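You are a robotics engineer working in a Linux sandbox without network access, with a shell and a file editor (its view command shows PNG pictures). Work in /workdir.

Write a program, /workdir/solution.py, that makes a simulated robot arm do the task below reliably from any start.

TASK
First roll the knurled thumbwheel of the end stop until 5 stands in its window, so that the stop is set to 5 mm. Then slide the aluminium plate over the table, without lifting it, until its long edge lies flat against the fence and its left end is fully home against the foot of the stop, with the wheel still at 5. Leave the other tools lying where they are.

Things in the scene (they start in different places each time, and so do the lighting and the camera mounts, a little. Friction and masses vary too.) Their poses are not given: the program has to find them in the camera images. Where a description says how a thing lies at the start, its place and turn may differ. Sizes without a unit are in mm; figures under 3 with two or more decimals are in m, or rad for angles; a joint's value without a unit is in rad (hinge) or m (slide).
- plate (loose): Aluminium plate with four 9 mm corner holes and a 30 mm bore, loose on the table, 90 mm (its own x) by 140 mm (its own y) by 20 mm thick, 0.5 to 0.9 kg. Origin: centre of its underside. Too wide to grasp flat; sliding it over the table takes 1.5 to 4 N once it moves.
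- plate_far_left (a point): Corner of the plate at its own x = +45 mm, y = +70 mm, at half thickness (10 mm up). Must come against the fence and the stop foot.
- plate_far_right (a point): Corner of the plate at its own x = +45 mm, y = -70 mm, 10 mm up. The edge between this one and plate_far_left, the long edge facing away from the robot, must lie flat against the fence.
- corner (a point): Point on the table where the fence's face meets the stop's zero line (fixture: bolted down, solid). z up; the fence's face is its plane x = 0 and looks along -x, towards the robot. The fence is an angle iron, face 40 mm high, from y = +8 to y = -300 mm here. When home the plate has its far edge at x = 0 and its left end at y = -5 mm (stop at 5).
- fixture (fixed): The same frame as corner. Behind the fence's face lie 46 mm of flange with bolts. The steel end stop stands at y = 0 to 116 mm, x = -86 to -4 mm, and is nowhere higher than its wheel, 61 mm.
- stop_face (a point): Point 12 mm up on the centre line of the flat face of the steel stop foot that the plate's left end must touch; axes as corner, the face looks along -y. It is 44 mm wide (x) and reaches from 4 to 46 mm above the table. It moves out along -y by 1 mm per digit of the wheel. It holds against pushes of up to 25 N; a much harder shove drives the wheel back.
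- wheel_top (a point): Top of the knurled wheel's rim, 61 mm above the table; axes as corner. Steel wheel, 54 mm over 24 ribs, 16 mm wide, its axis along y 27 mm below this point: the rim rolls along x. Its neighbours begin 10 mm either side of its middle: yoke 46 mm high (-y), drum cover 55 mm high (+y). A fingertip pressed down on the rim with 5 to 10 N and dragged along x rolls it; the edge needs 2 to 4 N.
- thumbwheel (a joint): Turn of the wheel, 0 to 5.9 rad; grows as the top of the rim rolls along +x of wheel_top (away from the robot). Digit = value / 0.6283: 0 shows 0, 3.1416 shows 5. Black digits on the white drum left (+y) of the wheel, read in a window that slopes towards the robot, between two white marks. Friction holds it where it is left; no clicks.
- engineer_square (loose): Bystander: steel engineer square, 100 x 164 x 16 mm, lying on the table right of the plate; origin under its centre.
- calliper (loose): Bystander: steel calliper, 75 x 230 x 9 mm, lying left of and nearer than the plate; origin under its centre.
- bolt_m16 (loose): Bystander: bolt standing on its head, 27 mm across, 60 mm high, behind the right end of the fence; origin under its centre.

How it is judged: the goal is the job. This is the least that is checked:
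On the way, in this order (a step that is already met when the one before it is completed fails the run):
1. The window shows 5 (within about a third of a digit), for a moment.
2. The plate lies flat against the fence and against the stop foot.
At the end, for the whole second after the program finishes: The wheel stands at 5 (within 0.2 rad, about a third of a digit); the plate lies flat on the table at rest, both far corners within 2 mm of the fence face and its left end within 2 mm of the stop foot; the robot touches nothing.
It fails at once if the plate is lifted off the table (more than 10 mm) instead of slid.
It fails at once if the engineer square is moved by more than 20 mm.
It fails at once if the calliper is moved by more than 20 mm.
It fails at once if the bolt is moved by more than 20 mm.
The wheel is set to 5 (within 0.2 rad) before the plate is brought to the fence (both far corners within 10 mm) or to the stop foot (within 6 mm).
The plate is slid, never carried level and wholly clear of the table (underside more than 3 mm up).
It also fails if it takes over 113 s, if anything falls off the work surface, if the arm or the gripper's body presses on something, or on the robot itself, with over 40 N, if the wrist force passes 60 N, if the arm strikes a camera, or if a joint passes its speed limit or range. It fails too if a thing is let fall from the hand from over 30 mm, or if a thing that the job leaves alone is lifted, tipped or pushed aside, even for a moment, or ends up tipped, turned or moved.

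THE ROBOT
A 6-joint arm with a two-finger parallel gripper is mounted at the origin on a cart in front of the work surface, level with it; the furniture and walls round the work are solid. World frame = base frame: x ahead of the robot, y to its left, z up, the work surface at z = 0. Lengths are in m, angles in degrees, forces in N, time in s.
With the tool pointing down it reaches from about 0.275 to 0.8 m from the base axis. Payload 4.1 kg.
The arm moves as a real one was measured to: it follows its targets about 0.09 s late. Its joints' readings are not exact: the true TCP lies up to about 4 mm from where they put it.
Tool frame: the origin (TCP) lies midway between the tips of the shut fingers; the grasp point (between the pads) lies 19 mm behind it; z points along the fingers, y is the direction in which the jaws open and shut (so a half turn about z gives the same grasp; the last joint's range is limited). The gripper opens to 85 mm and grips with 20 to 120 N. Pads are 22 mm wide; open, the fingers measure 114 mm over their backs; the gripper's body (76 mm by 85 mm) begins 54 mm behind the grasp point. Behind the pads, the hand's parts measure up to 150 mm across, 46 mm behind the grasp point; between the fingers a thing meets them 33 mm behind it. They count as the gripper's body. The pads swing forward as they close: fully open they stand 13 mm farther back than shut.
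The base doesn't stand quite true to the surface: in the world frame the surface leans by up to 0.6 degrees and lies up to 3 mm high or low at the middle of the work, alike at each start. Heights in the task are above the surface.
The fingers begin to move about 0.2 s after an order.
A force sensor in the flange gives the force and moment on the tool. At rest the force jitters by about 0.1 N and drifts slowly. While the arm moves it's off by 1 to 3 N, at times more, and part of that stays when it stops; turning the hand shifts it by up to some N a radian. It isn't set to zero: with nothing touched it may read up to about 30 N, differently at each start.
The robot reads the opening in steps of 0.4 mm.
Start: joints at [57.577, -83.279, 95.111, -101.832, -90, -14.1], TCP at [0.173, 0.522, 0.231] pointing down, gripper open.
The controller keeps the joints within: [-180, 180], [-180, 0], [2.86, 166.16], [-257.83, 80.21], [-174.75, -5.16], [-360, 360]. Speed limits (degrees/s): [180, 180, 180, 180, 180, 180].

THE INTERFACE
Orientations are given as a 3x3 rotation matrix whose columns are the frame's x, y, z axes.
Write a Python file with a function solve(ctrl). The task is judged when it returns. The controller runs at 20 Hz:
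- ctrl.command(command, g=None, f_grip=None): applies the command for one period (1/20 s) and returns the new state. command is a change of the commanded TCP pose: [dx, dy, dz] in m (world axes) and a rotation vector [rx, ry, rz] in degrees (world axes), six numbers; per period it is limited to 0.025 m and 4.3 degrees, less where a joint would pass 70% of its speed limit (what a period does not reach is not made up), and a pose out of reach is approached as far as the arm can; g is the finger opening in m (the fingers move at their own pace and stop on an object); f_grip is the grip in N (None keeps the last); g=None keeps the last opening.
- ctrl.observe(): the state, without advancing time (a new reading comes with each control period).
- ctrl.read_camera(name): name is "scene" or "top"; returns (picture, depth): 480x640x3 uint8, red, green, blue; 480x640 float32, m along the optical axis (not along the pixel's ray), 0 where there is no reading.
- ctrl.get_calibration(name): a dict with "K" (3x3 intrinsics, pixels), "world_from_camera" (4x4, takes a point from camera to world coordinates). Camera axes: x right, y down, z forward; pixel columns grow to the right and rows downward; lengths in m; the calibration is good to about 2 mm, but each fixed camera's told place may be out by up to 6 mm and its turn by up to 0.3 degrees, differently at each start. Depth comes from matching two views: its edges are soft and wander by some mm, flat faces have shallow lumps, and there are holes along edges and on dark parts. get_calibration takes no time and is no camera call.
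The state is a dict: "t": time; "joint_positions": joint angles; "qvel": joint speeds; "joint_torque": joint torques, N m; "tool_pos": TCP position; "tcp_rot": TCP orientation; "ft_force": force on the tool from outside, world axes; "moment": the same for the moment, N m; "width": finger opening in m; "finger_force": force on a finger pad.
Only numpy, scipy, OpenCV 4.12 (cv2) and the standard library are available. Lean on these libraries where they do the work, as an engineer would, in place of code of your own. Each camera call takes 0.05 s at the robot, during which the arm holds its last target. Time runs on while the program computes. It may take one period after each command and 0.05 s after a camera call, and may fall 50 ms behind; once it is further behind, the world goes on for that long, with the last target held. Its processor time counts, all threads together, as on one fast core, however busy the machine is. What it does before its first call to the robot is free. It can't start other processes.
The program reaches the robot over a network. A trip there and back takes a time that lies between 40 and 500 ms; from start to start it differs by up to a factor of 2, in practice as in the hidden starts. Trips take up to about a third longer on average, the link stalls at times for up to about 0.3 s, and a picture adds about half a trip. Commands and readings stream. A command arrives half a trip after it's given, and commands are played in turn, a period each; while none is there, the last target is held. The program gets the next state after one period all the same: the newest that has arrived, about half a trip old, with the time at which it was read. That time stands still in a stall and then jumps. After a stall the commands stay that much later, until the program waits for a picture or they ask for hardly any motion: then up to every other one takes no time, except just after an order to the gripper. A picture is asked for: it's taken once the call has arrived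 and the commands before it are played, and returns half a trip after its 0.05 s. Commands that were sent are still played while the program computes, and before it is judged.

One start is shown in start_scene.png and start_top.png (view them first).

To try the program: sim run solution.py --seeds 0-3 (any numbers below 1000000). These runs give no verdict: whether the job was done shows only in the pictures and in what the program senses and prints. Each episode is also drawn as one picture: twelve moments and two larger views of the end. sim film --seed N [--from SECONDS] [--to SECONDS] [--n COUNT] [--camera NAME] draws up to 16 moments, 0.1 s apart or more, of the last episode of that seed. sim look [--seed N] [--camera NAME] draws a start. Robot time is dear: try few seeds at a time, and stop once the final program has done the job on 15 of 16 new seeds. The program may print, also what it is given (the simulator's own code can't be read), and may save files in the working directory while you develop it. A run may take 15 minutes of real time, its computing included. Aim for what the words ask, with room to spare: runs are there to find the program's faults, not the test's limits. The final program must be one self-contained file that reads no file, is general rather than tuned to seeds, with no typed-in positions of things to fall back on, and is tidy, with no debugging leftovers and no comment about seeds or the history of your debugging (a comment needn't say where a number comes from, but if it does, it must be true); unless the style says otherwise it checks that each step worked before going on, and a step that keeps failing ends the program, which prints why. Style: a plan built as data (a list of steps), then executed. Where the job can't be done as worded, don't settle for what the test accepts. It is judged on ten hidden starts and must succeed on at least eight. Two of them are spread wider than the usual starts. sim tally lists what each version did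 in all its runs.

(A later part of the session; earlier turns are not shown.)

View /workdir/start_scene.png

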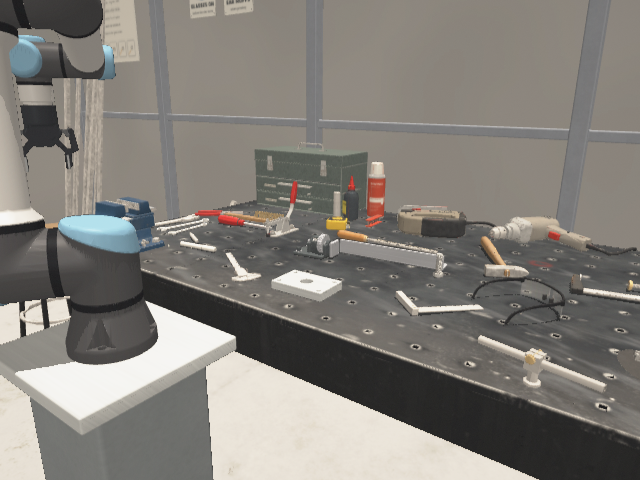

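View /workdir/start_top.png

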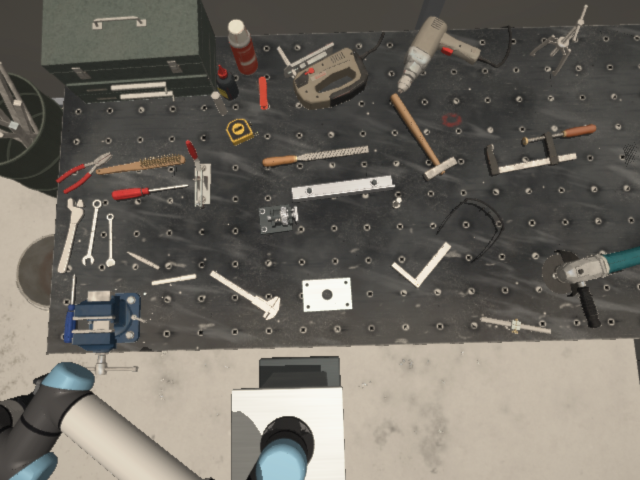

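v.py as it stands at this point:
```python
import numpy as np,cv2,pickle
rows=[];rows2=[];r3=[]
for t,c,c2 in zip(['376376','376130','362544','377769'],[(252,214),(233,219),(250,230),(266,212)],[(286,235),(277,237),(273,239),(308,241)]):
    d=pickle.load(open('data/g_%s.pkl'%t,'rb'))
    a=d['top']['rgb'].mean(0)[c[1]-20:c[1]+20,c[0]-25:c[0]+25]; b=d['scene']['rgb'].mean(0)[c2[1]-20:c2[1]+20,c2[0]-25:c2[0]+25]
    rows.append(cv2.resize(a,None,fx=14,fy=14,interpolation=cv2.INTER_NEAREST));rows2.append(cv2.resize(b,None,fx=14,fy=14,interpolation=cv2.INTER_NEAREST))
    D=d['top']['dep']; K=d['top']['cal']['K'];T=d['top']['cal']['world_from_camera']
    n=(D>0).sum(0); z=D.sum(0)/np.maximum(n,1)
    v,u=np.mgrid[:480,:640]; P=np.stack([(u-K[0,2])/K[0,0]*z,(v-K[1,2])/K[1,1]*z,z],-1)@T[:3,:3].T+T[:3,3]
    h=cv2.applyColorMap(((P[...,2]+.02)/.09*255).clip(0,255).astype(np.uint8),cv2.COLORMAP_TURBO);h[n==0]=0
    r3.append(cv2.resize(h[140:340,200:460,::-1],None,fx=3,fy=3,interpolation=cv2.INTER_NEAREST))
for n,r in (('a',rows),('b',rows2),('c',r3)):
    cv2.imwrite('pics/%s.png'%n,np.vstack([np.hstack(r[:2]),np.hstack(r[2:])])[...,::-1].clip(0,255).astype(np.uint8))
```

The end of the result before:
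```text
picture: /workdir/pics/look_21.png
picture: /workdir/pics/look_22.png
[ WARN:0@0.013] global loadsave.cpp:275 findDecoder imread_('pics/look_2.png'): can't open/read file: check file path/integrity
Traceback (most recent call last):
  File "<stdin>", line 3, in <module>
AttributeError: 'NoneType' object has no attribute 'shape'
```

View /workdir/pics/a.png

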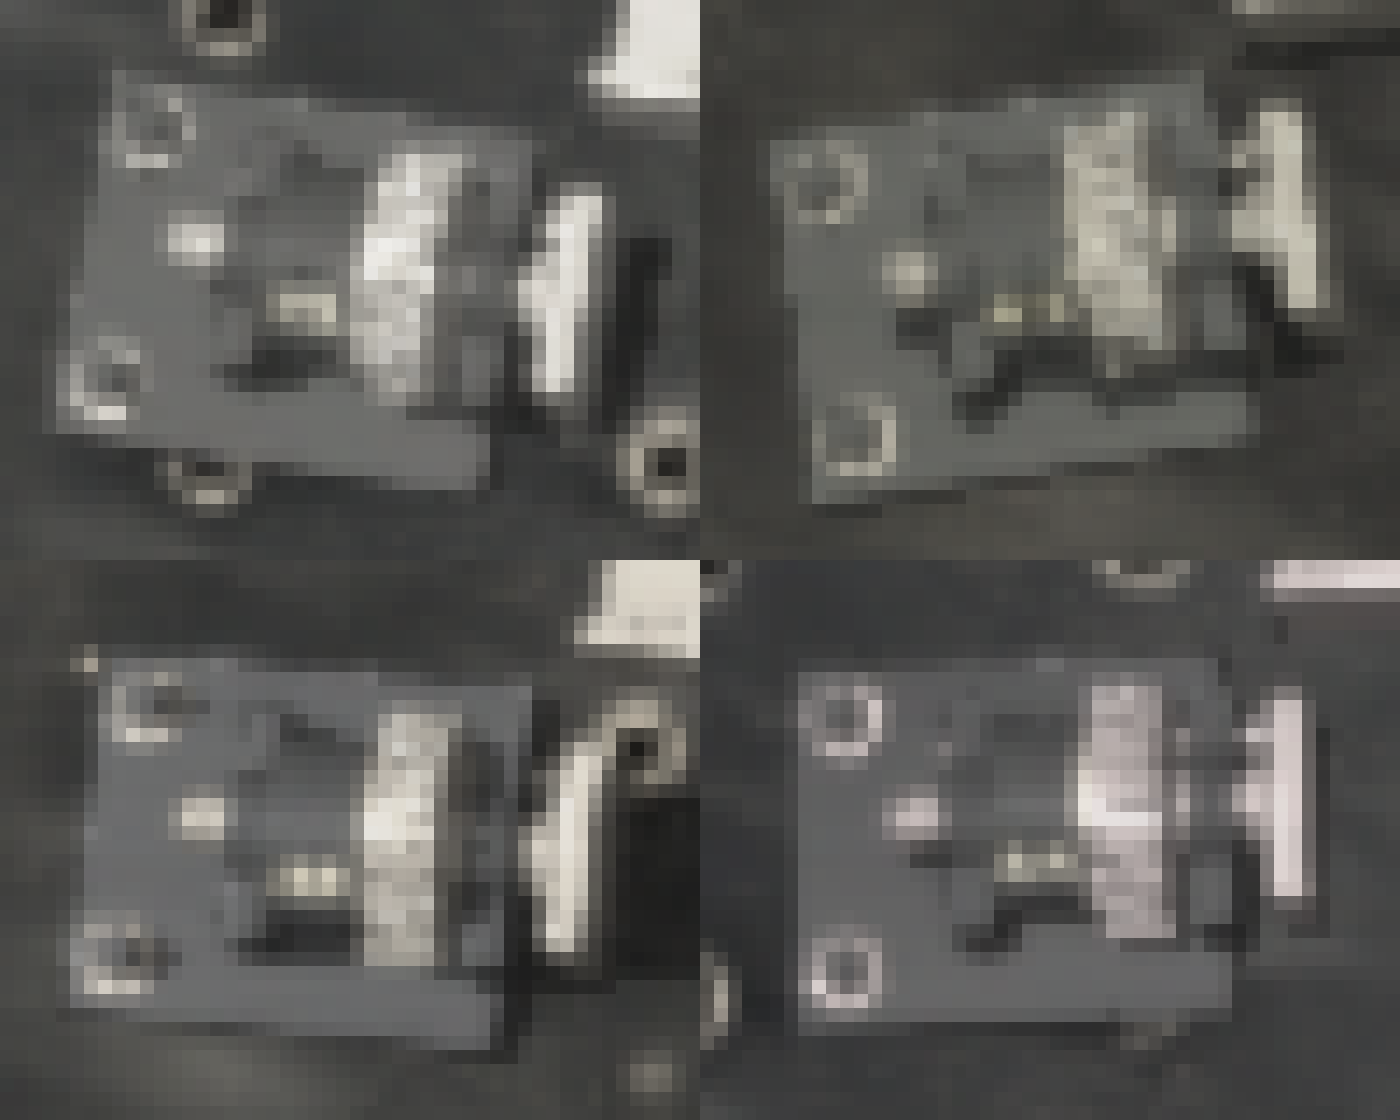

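```bash
cd /workdir; python3 - <<'E'
import cv2,numpy as np
im=[cv2.imread('pics/look_%d.png'%i) for i in range(3,23)]
print(im[0].shape)
im=[cv2.resize(i[130:360,180:480],None,fx=1.25,fy=1.25) for i in im]
cv2.imwrite('pics/a.png',np.vstack([np.hstack(im[i*4:i*4+4]) for i in range(5)]))
E
```

View /workdir/pics/a.png

```text
(480, 640, 3)
```

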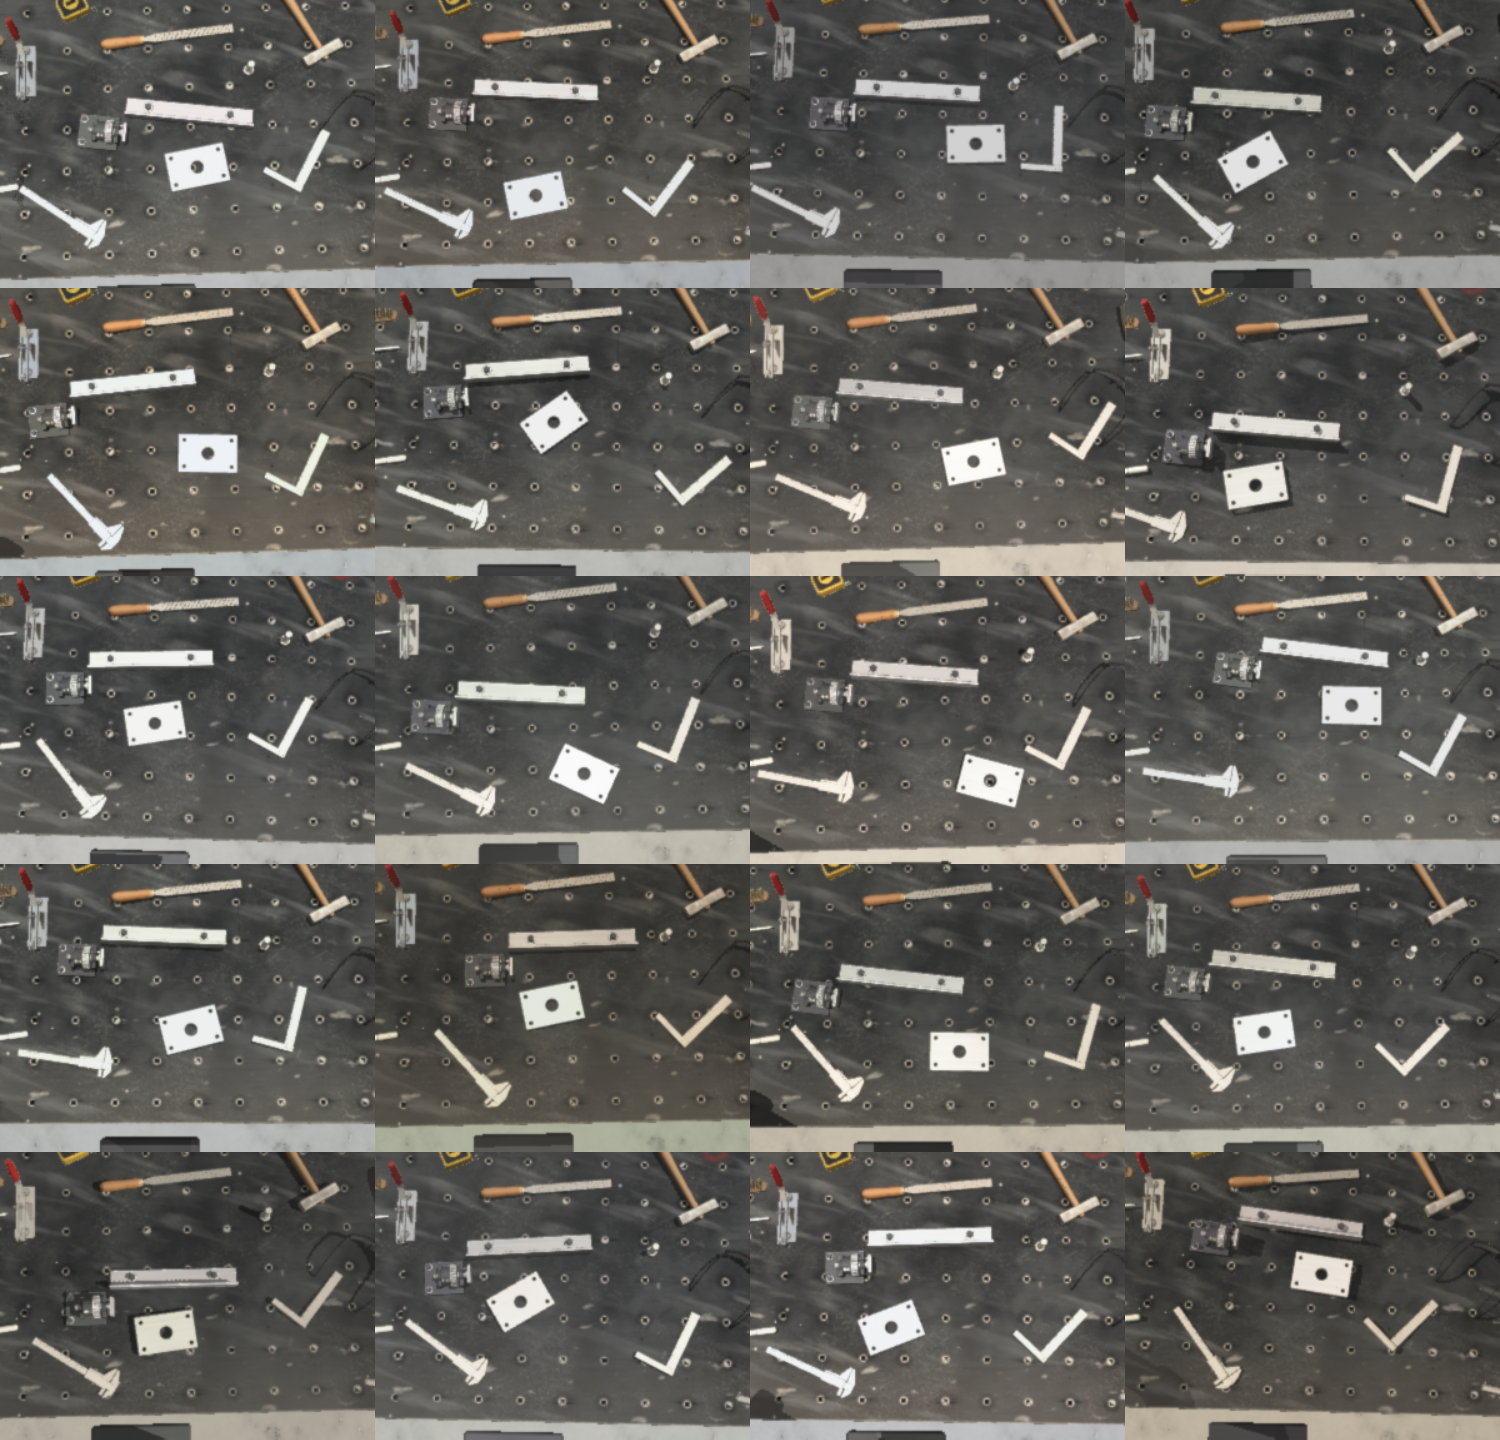

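```bash
cd /workdir; cat > p_vision.py <<'E'
import cv2
import numpy as np
from scipy import ndimage, optimize
from scipy.spatial.transform import Rotation

MM = 1e-3
X, Y, Z = np.eye(3)

PLATE_SIZE = np.array([90, 140]) * MM
PLATE_TOP = 20 * MM
BORE_RADIUS = 15 * MM
FLANGE_SIZE = np.array([46, 308]) * MM
FLANGE_CENTRE = np.array([23, -146, 0]) * MM
FLANGE_TOP = 6 * MM


class StepFailed(Exception):
    """A step did not have the effect it should."""


class Frame:
    """A frame that stands on the table: an origin and a turn about the vertical."""

    def __init__(self, origin, yaw):
        self.origin = np.array(origin, float)
        self.yaw = float(yaw)
        self.axes = Rotation.from_euler("z", yaw).as_matrix()

    def to_world(self, points):
        return np.asarray(points) @ self.axes.T + self.origin

    def to_local(self, points):
        return (np.asarray(points) - self.origin) @ self.axes


class TopView:
    """A picture from the top camera, measured in level planes above the table."""

    def __init__(self, ctrl, table=None):
        picture, self.depth = ctrl.read_camera("top")
        calibration = ctrl.get_calibration("top")
        self.K = np.array(calibration["K"])
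        pose = np.array(calibration["world_from_camera"])
        self.rot, self.eye = pose[:3, :3], pose[:3, 3]
        self.grey = cv2.cvtColor(picture, cv2.COLOR_RGB2GRAY).astype(np.float32)
        self.table = self._fit_table() if table is None else table

    def _rays(self, pixels):
        return np.c_[pixels, np.ones(len(pixels))] @ np.linalg.inv(self.K).T @ self.rot.T

    def _fit_table(self):
        """The table as z = a x + b y + c, from the depth near the robot's own level."""
        v, u = np.mgrid[0:self.depth.shape[0]:5, 0:self.depth.shape[1]:5].reshape(2, -1)
        cloud = self.eye + self._rays(np.c_[u, v]) * self.depth[v, u, None]
        cloud = cloud[np.abs(cloud[:, 2]) < 35 * MM]
        if len(cloud) < 500:
            raise StepFailed("the table is not in the depth picture")
        rows = np.c_[cloud[:, :2], np.ones(len(cloud))]
        return optimize.least_squares(lambda p: rows @ p - cloud[:, 2], [0, 0, np.median(cloud[:, 2])],
                                      loss="cauchy", f_scale=4 * MM).x

    def lift(self, pixels, height):
        """World x, y of pixels that show something this high above the table."""
        normal = np.r_[-self.table[:2], 1]
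        rays = self._rays(pixels)
        reach = (self.table[2] + height - self.eye @ normal) / (rays @ normal)
        return (self.eye + rays * reach[:, None])[:, :2]

    def brightness(self, points):
        """Grey level at points given as world x, y and height above the table."""
        points = np.array(points, float)
        points[..., 2] += points[..., :2] @ self.table[:2] + self.table[2]
        seen = (points - self.eye) @ self.rot @ self.K.T
        return ndimage.map_coordinates(self.grey, [seen[..., 1] / seen[..., 2], seen[..., 0] / seen[..., 2]], order=1)

    def bright_rectangle(self, size, height, slack):
        """Rough frame (y along the long side) of the bright patch that best fits the size."""
        best, best_error = None, 1.0
        for level in (170, 150, 130, 110):
            contours, _ = cv2.findContours((self.grey > level).astype(np.uint8), cv2.RETR_LIST,
                                           cv2.CHAIN_APPROX_NONE)
            for contour in contours:
                if not 80 < len(contour) < 500:
                    continue
                outline = (self.lift(contour[:, 0], height) / MM).astype(np.float32)
                centre, sides, angle = cv2.minAreaRect(outline)
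                if cv2.contourArea(outline) < 0.7 * sides[0] * sides[1]:
                    continue
                error = np.abs(np.sort(sides) * MM - size).max() / slack
                if error < best_error:
                    angle += 90 if sides[0] > sides[1] else 0
                    best_error = error
                    best = Frame(np.r_[centre, 0] * MM, np.radians((angle + 90) % 180 - 90))
        return best

    def edge(self, frame, start, end, outward, reach=9 * MM):
        """World points near a line of the frame where the picture falls from bright to dark."""
        count = int(np.linalg.norm(np.subtract(end, start)) / (2 * MM))
        line = np.linspace(start, end, count)
        offsets = np.arange(-reach, reach, 0.25 * MM)
        profiles = self.brightness(frame.to_world(line[:, None] + offsets[:, None] * outward))
        slope = ndimage.gaussian_filter1d(profiles, 8, axis=1, order=1, mode="nearest")
        return frame.to_world(line + offsets[slope.argmin(axis=1), None] * outward)

    def fit_rectangle(self, frame, size, height, sides):
        """Fit the sides with these outward normals to the picture; gives the frame and the median misfit."""
        half = np.r_[size / 2, 0]
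        for reach in (14 * MM, 8 * MM):
            edges = []
            for normal in sides:
                along = np.cross(Z, normal)
                middle = normal * half + height * Z
                span = along * (abs(along @ half) - 9 * MM)
                edges.append((normal, self.edge(frame, middle - span, middle + span, normal, reach)))

            def misfit(p):
                trial = Frame([p[0], p[1], 0], p[2])
                return np.concatenate([trial.to_local(points) @ normal - abs(normal @ half) - p[3]
                                       for normal, points in edges])

            fit = optimize.least_squares(misfit, [*frame.origin[:2], frame.yaw, 0], loss="cauchy", f_scale=0.7 * MM)
            frame = Frame([fit.x[0], fit.x[1], 0], fit.x[2])
        return frame, np.median(np.abs(fit.fun + fit.x[3])), fit.x[3]

    def find_plate(self):
        rough = self.bright_rectangle(PLATE_SIZE, PLATE_TOP, 18 * MM)
        if rough is None:
            raise StepFailed("the plate is not in the picture")
        f,m,g= self.fit_rectangle(rough, PLATE_SIZE, PLATE_TOP, (X, Y, -X, -Y))
        print('plate',f.origin,np.degrees(f.yaw),m/MM,g/MM)
        return f

    def find_fixture(self):
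        rough = self.bright_rectangle(FLANGE_SIZE, FLANGE_TOP, 25 * MM)
        if rough is None:
            raise StepFailed("the fence is not in the picture")
        f,m,g= self.fit_rectangle(rough, FLANGE_SIZE, FLANGE_TOP, (X, Y, -Y))
        f=Frame(f.to_world(-FLANGE_CENTRE), f.yaw)
        print('fix',f.origin,np.degrees(f.yaw),m/MM,g/MM)
        return f
E
cat > v.py <<'E'
from p_vision import *
import pickle,time
class C:
    def __init__(s,d): s.d=d
    def read_camera(s,n): return s.d[n]['rgb'][0],s.d[n]['dep'][0]
    def get_calibration(s,n): return s.d[n]['cal']
R=[]
for t in ['376376','376130','362544','377769']:
    c=C(pickle.load(open('data/g_%s.pkl'%t,'rb')));t0=time.time()
    v=TopView(c);print(v.table);p=v.find_plate();f=v.find_fixture();print(time.time()-t0)
    row=[]
    for h in (6,46,61):
        x,y=np.mgrid[55:-100:-.4,130:-60:-.4]
        g=v.brightness(f.to_world(np.stack([x,y,x*0+h],-1)*MM)).astype(np.uint8)
        g=cv2.cvtColor(g,cv2.COLOR_GRAY2BGR)
        for xx in (0,-45,-4,-86): g[int((55-xx)/.4),::4]=(0,0,255)
        for yy in (0,20,40,60,116): g[::4,int((130-yy)/.4)]=(0,255,0)
        row.append(g)
    R.append(np.hstack(row))
    L=lambda *a:np.median(f.to_local(v.edge(f,np.array(a[0])*MM,np.array(a[1])*MM,a[2],6*MM)),0)/MM
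    print('wheel',L((-60,36,59),(-30,36,59),-Y)[1],L((-55,52,59),(-30,52,59),Y)[1],'foot',L((-60,-4,46),(-30,-4,46),-Y)[1],'fence top',L((0,0,40),(0,-290,40),-X)[0])
cv2.imwrite('pics/a.png',np.vstack(R))
E
python3 v.py
```

View /workdir/pics/a.png

```text
[-0.00544978  0.00300884 -0.00224006]
plate [0.49915278 0.01129996 0.        ] 42.7538822295517 1.2553850381634284 1.3219273151171436
fix [0.69087622 0.05704663 0.        ] -8.558912389903783 0.8698136114767274 0.7501415390908528
0.07099199295043945
wheel 31.999999999999986 47.75 foot -0.4999999999999934 fence top 0.5000000000000141
[-0.00554085  0.00657092  0.00120904]
plate [ 0.5522608  -0.14066785  0.        ] -10.898352902281461 0.4906295809327596 0.4241407874460211
fix [0.66296863 0.10285086 0.        ] 7.685247046518563 0.317810949760744 -0.13573690560450422
0.0735926628112793
wheel 31.749999999999993 47.250000000000014 foot -3.2500000000000093 fence top 0.24999999999993933
[-0.00267449  0.00492771  0.00609264]
plate [ 0.51134093 -0.07905459  0.        ] -28.383785153307162 0.2614419832920496 0.31699157234222797
fix [0.6330141  0.05259282 0.        ] -7.082002219444069 0.5051628475553834 -0.6359711681231603
0.07803463935852051
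wheel 31.75 47.375000000000014 foot -2.0 fence top -0.5000000000000508
[-0.00635284 -0.00137226 -0.00080887]
plate [ 0.48735684 -0.09603419  0.        ] -26.04464995000981 0.9993649463096512 0.9690843078039312
fix [0.69335212 0.00636423 0.        ] 1.592726846716581 0.3616657540588264 0.2075315693863004
0.06804227828979492
wheel 31.999999999999986 48.249999999999986 foot 0.24999999999999806 fence top 0.25000000000001155
```

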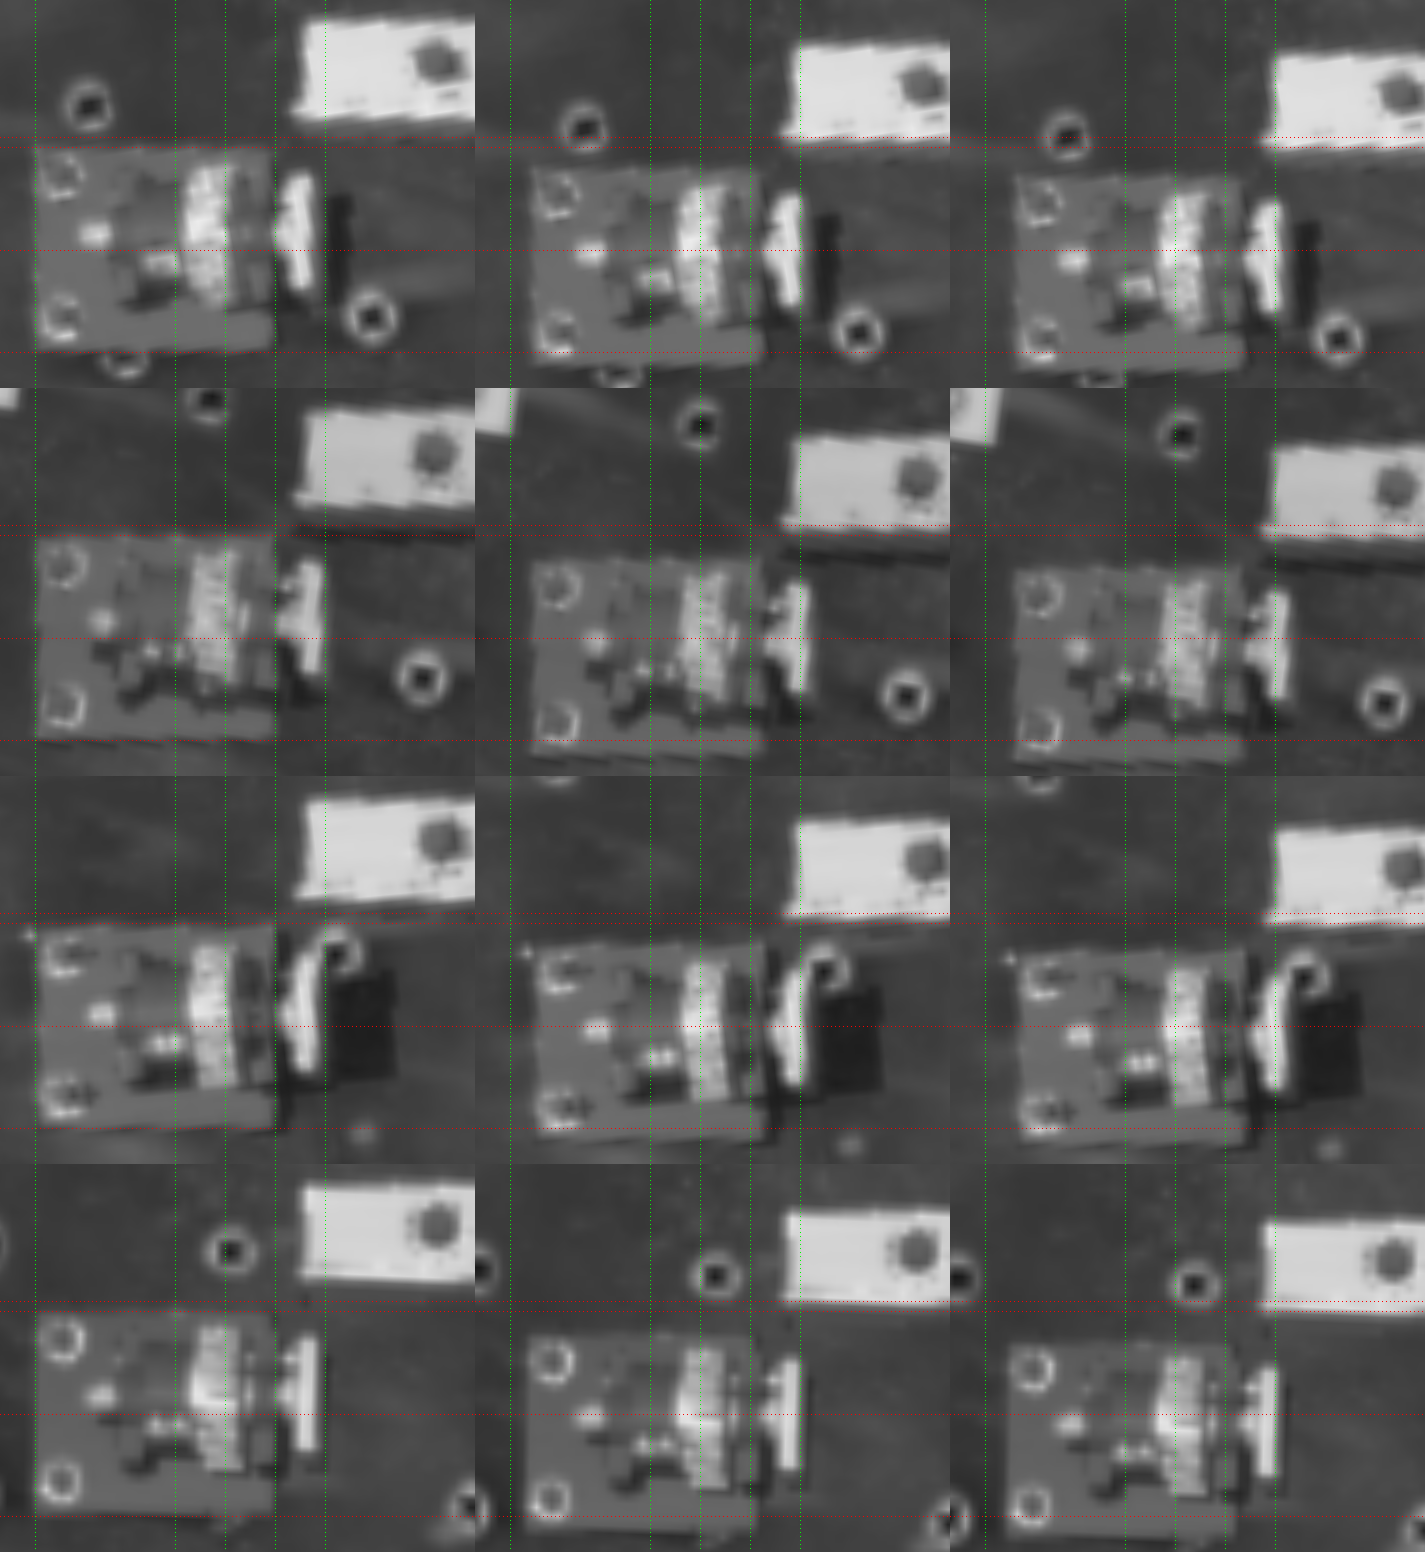

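```bash
cd /workdir; cat > e_base.py <<'E'

import pickle
DT=0.05
class A:
    def __init__(s,ctrl):
        s.c=ctrl; s.s=ctrl.observe(); s.p=np.array(s.s['tool_pos']); s.R=Rotation.from_matrix(s.s['tcp_rot']); s.log=[]; s.tag=''
    def step(s,p=None,R=None,g=None,f=None):
        p=s.p if p is None else np.array(p); R=s.R if R is None else R
        s.s=s.c.command(np.r_[p-s.p,(R*s.R.inv()).as_rotvec(degrees=True)],g,f); s.p=p;s.R=R
        s.log.append((s.tag,s.s['t'],p.copy(),s.s['tool_pos'].copy(),s.s['ft_force'].copy(),s.s['moment'].copy(),s.s['width']))
    def wait(s,t):
        for _ in range(round(t/DT)): s.step()
    def F(s,n=4): return np.mean([l[4] for l in s.log[-n:]],0)
    def move(s,p,yaw=None,v=.3,a=1.0):
        R=s.R if yaw is None else Rotation.from_euler('xz',[np.pi,yaw])
        p0,R0=s.p,s.R; d=np.linalg.norm(p-p0); rv=(R*R0.inv()).as_rotvec()
        T=max(1.5*d/v,np.sqrt(6*d/a),1.5*np.linalg.norm(rv)/1.3); n=max(1,int(np.ceil(T/DT)))
        for i in range(1,n+1):
            u=i/n;u=u*u*(3-2*u); s.step(p0+u*(p-p0),Rotation.from_rotvec(rv*u)*R0)
    def touch(s,d,dist,v,th=4,tag=''):
        s.tag=tag; s.wait(.7); f0=s.F(); p0=s.p
        for i in range(int(dist/v/DT)):
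            s.step(s.p+d*v*DT)
            if -(s.F(1)-f0)@d>th: break
        s.wait(.7); r=s.s['tool_pos'].copy(); print(tag,'F',(s.F()-f0).round(1),'cmd-pos',((s.p-r)@d/MM).round(2))
        for i in range(20): s.step(s.p-d*v*DT)
        s.wait(.4); s.tag=''
        return r
E
cat p_vision.py e_base.py - > e1.py <<'E'
def solve(ctrl):
    v=TopView(ctrl); pl=v.find_plate(); fx=v.find_fixture(); a=A(ctrl)
    W=lambda *p: fx.to_world(np.array(p)*MM); L=lambda p:(fx.to_local(p)/MM).round(2)
    a.step(g=0,f=120)
    a.move(W(-45,40,150),fx.yaw+np.pi/2); a.move(W(-45,38,70))
    r=a.touch(-Z,.02,.004,tag='top');print(L(r)); zt=L(r)[2]
    a.move(W(-45,38,75));a.move(W(-45,0,75));a.move(W(-45,5,zt-7))
    r=a.touch(fx.axes[:,1],.035,.005,tag='side');print(L(r)); ys=L(r)[1]
    r=a.touch(fx.axes[:,1],.035,.002,tag='side2');print(L(r))
    a.move(W(-45,ys-45,zt-7));a.move(W(-45,ys-45,zt-22))
    r=a.touch(fx.axes[:,1],.035,.005,tag='foot');print(L(r))
    r=a.touch(fx.axes[:,1],.035,.002,tag='foot2');print(L(r))
    a.move(W(-30,-50,zt-22));a.move(W(-25,-50,zt-28))
    r=a.touch(fx.axes[:,0],.035,.005,tag='fence');print(L(r))
    a.move(W(-30,-70,zt-28));a.move(W(-25,-70,zt-28),fx.yaw)
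    r=a.touch(fx.axes[:,0],.035,.005,tag='fence2');print(L(r))
    a.move(W(-45,ys-42,zt-22))
    r=a.touch(fx.axes[:,1],.035,.005,tag='foot3');print(L(r))
    a.move(W(-45,ys-42,zt-7));a.move(W(-45,ys-5,zt-7))
    r=a.touch(fx.axes[:,1],.035,.005,tag='side3');print(L(r))
    a.move(a.p+.03*Z)
    pickle.dump((a.log,fx.origin,fx.yaw),open('data/log.pkl','wb'))
E
cat > plot.py <<'E'
import pickle,sys,numpy as np,cv2
from p_vision import Frame
log,o,yaw=pickle.load(open(sys.argv[1],'rb')); fx=Frame(o,yaw)
tags=sys.argv[2:] or list(dict.fromkeys(l[0] for l in log if l[0]))
ims=[]
def panel(t,ys,cols,title):
    W,H=500,190; im=np.full((H,W,3),255,np.uint8); lo,hi=min(y.min() for y in ys),max(y.max() for y in ys); hi+=1e-6
    st=min(s for s in (.1,.2,.5,1,2,5,10,20,50,100,200) if (hi-lo)/s<9)
    Yp=lambda y:H-8-(y-lo)/(hi-lo)*(H-22)
    for g in np.arange(np.ceil(lo/st)*st,hi,st):
        cv2.line(im,(30,int(Yp(g))),(W,int(Yp(g))),(215,)*3); cv2.putText(im,'%g'%round(g,2),(0,int(Yp(g))+4),0,.35,(0,0,0))
    Xp=lambda x:30+(x-t[0])/(t[-1]-t[0]+1e-9)*(W-35)
    for g in np.arange(np.ceil(t[0]),t[-1]): cv2.line(im,(int(Xp(g)),14),(int(Xp(g)),H),(225,)*3)
    for y,c in zip(ys,cols): cv2.polylines(im,[np.c_[Xp(t),Yp(y)].astype(np.int32)],False,c,1,cv2.LINE_AA)
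    cv2.putText(im,title,(35,11),0,.42,(0,0,0)); return im
C=[(0,0,255),(0,150,0),(255,0,0),(170,170,255),(130,220,130),(255,190,170)]
for tag in tags:
    l=[x for x in log if x[0]==tag]; t=np.arange(len(l))*.05
    c=fx.to_local([x[2] for x in l])*1e3;p=fx.to_local([x[3] for x in l])*1e3;F=np.array([x[4] for x in l])@fx.axes
    k=min(12,len(l)-1) if 'e1' in open('last').read() else 0
    ims.append(np.vstack([panel(t[k:],[*(p-c[k])[k:].T,*(c-c[k])[k:].T],C,'%s t=%.1f %s'%(tag,l[0][1],c[k].round(1))),panel(t[k:],list((F-F[k])[k:].T),C,'F')]))
while len(ims)%3: ims.append(ims[0]*0+255)
cv2.imwrite('pics/a.png',np.vstack([np.hstack(ims[i:i+3]) for i in range(0,len(ims),3)]))
E
echo e1 > last; sim run e1.py --seeds 3; python3 plot.py data/log.pkl
```

View /workdir/pics/a.png

```text
seed 3: ran (61.33 s)
  peaks (forces smoothed over 0.04 s; joint_speed as a share of its limit): {'wrist_N': 24.11, 'joint_speed': 0.4}
  printed:
    plate [ 0.48735684 -0.09603419  0.        ] -26.04464995000981 0.9993649463096512 0.9690843078039312
    fix [0.69335212 0.00636423 0.        ] 1.592726846716581 0.3616657540588264 0.2075315693863004
    top F [-2.7  0.  12.1] cmd-pos 1.13
    [-44.46  37.96  59.93]
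    side F [  0.4 -11.3  -0.6] cmd-pos 1.4
    [-45.    21.35  52.99]
    side2 F [ 0.  -7.3 -0.5] cmd-pos 0.87
    [-45.    21.18  52.96]
    foot F [  0.1 -12.2  -2.2] cmd-pos 1.47
    [-45.02  -8.62  37.98]
    foot2 F [ 0.2 -7.2 -0.8] cmd-pos 0.86
    [-45.02  -8.81  37.96]
    fence F [-16.7   0.    7.9] cmd-pos 1.06
    [-12.56 -50.    31.77]
    fence2 F [-21.1   0.4  11.4] cmd-pos 1.28
    [-12.28 -70.02  31.86]
    foot3 F [ -0.  -11.6  -2. ] cmd-pos 1.5
    [-45.04  -9.15  37.95]
    side3 F [  0.4 -10.   -0.7] cmd-pos 1.32
    [-45.02  21.53  52.97]
seed 3 drawn, picture: /workdir/pics/film_5_3.png
1 run
```

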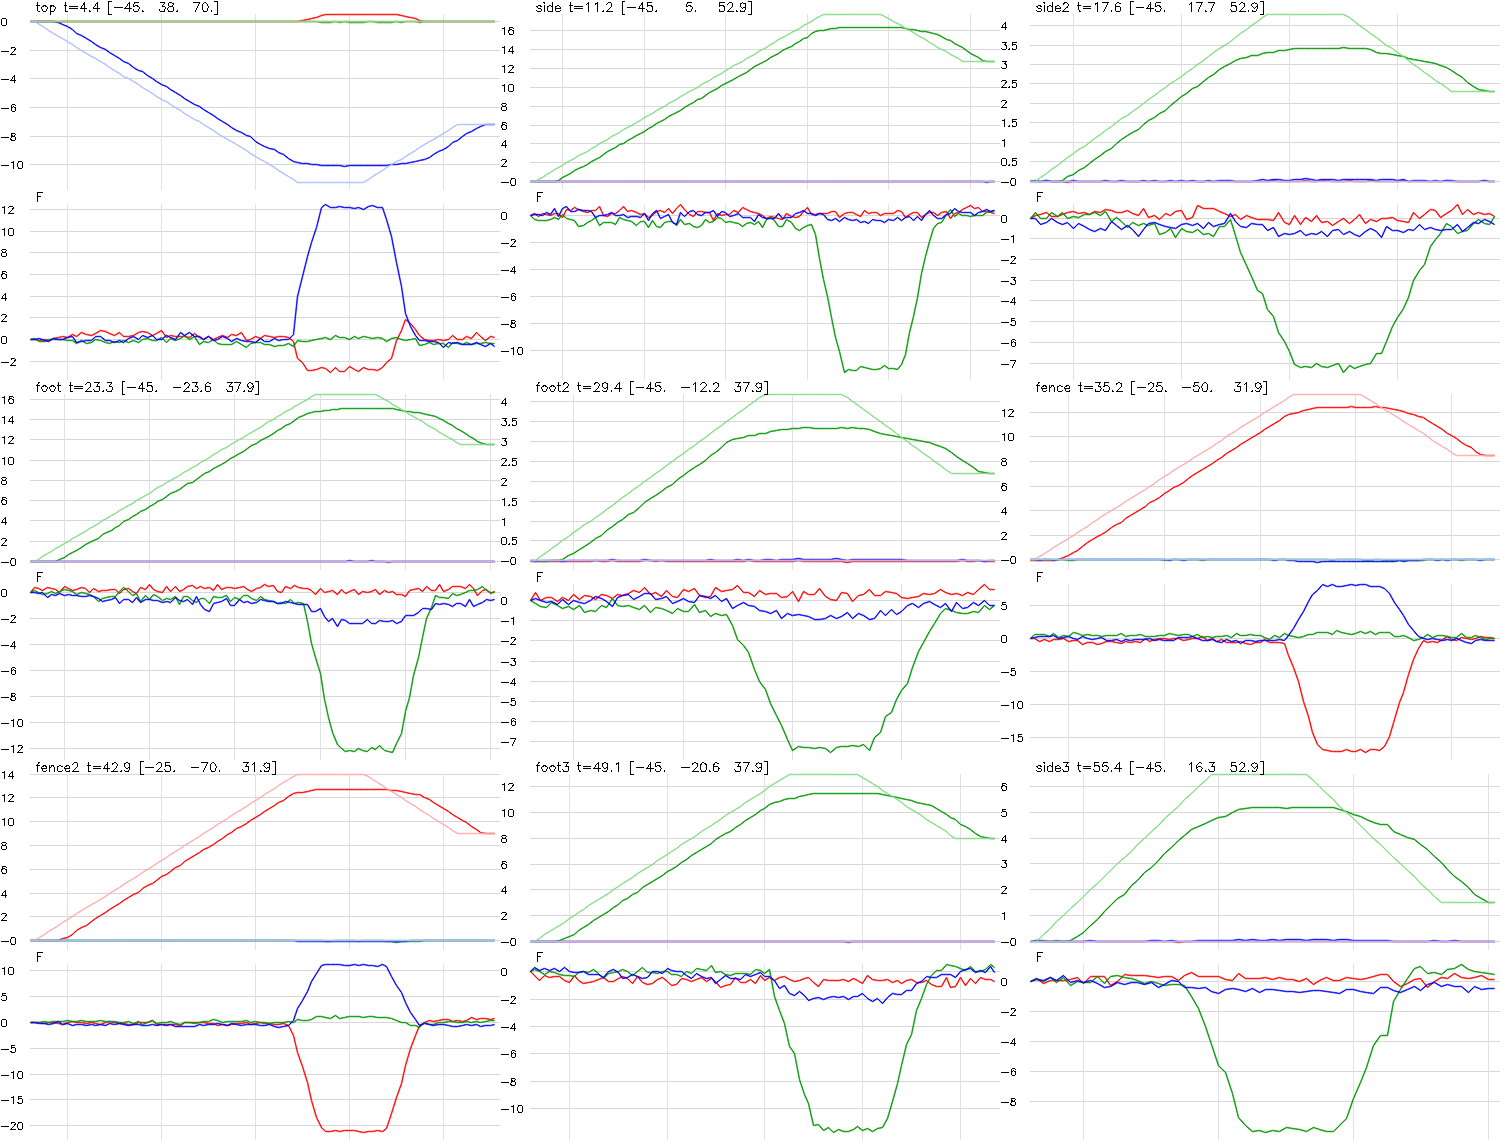

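View /workdir/pics/film_5_3.png

```bash
cd /workdir; ls; sim film --seed 3 --from 7 --to 59 --n 4; sim film --seed 3 --camera x; python3 -c "
import pickle;l=pickle.load(open('data/log.pkl','rb'))[0];print([round(x[6],4) for x in l[:40]],l[-1][6]);print([round(x[1],3) for x in l[:40]])"
```

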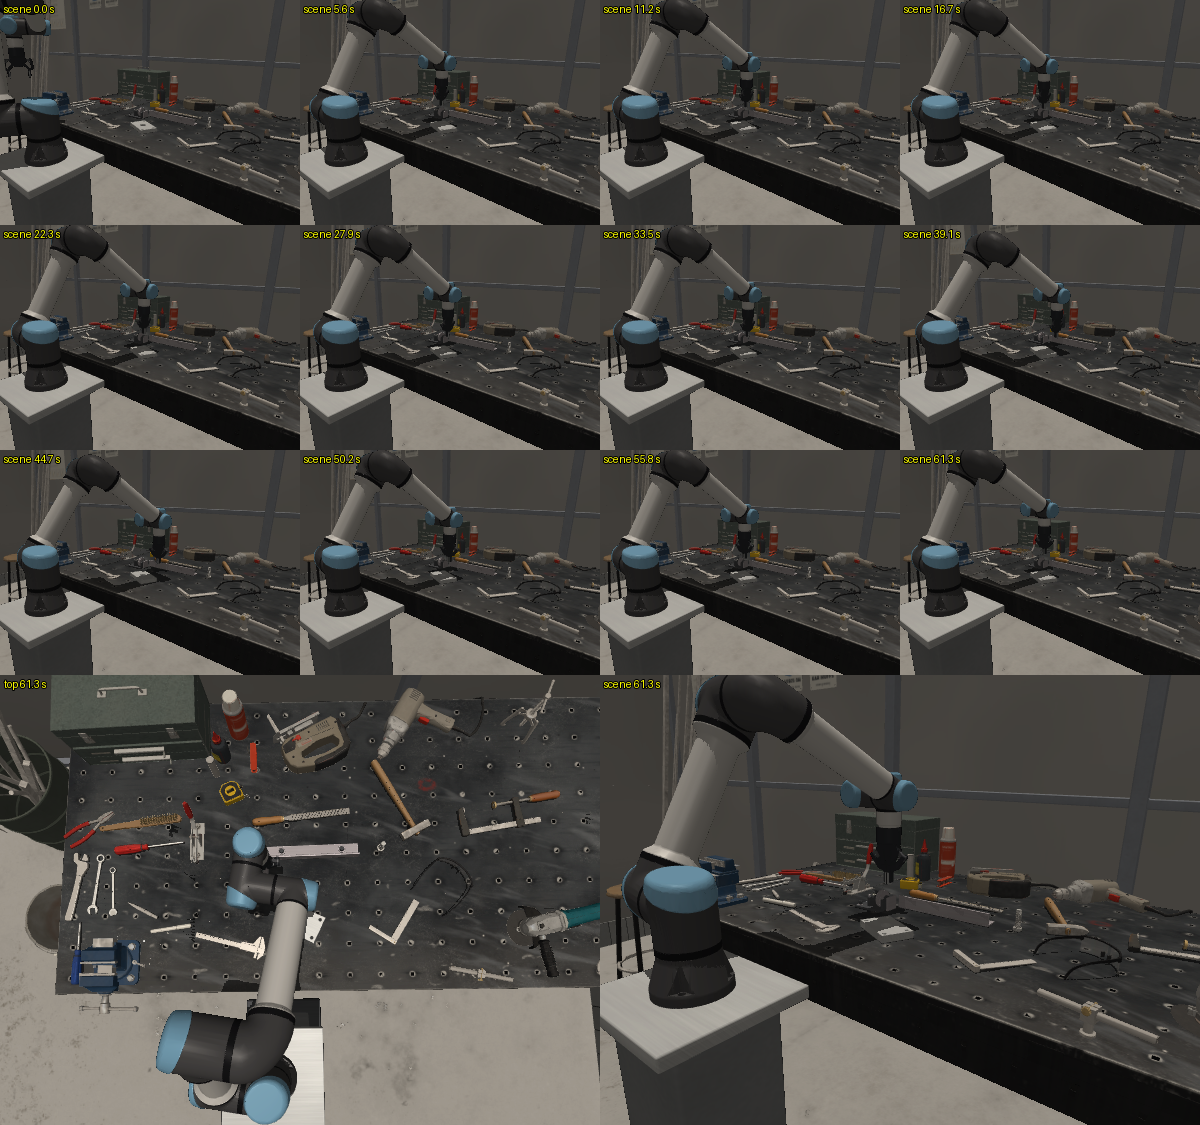

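```text
data
e1.py
e_base.py
grab.py
last
p_vision.py
pics
plot.py
start_scene.png
start_top.png
v.py
picture: /workdir/pics/part_0_3.png
[0.0852, 0.0852, 0.0852, 0.0852, 0.0852, 0.0852, 0.0852, 0.0819, 0.0742, 0.0675, 0.0601, 0.0542, 0.0454, 0.0376, 0.0295, 0.0214, 0.0148, 0.007, 0.0004, 0.0, 0.0, 0.0, 0.0, 0.0, 0.0, 0.0, 0.0, 0.0, 0.0, 0.0, 0.0, 0.0, 0.0, 0.0, 0.0, 0.0, 0.0, 0.0, 0.0, 0.0] 0.0
[0.258, 0.3, 0.358, 0.408, 0.458, 0.5, 0.558, 0.6, 0.658, 0.708, 0.758, 0.8, 0.858, 0.908, 0.958, 1.008, 1.05, 1.1, 1.158, 1.2, 1.258, 1.308, 1.358, 1.408, 1.458, 1.5, 1.55, 1.608, 1.642, 1.708, 1.758, 1.792, 1.85, 1.908, 1.958, 2.008, 2.05, 2.1, 2.15, 2.2]
refused: cameras: scene, top
```

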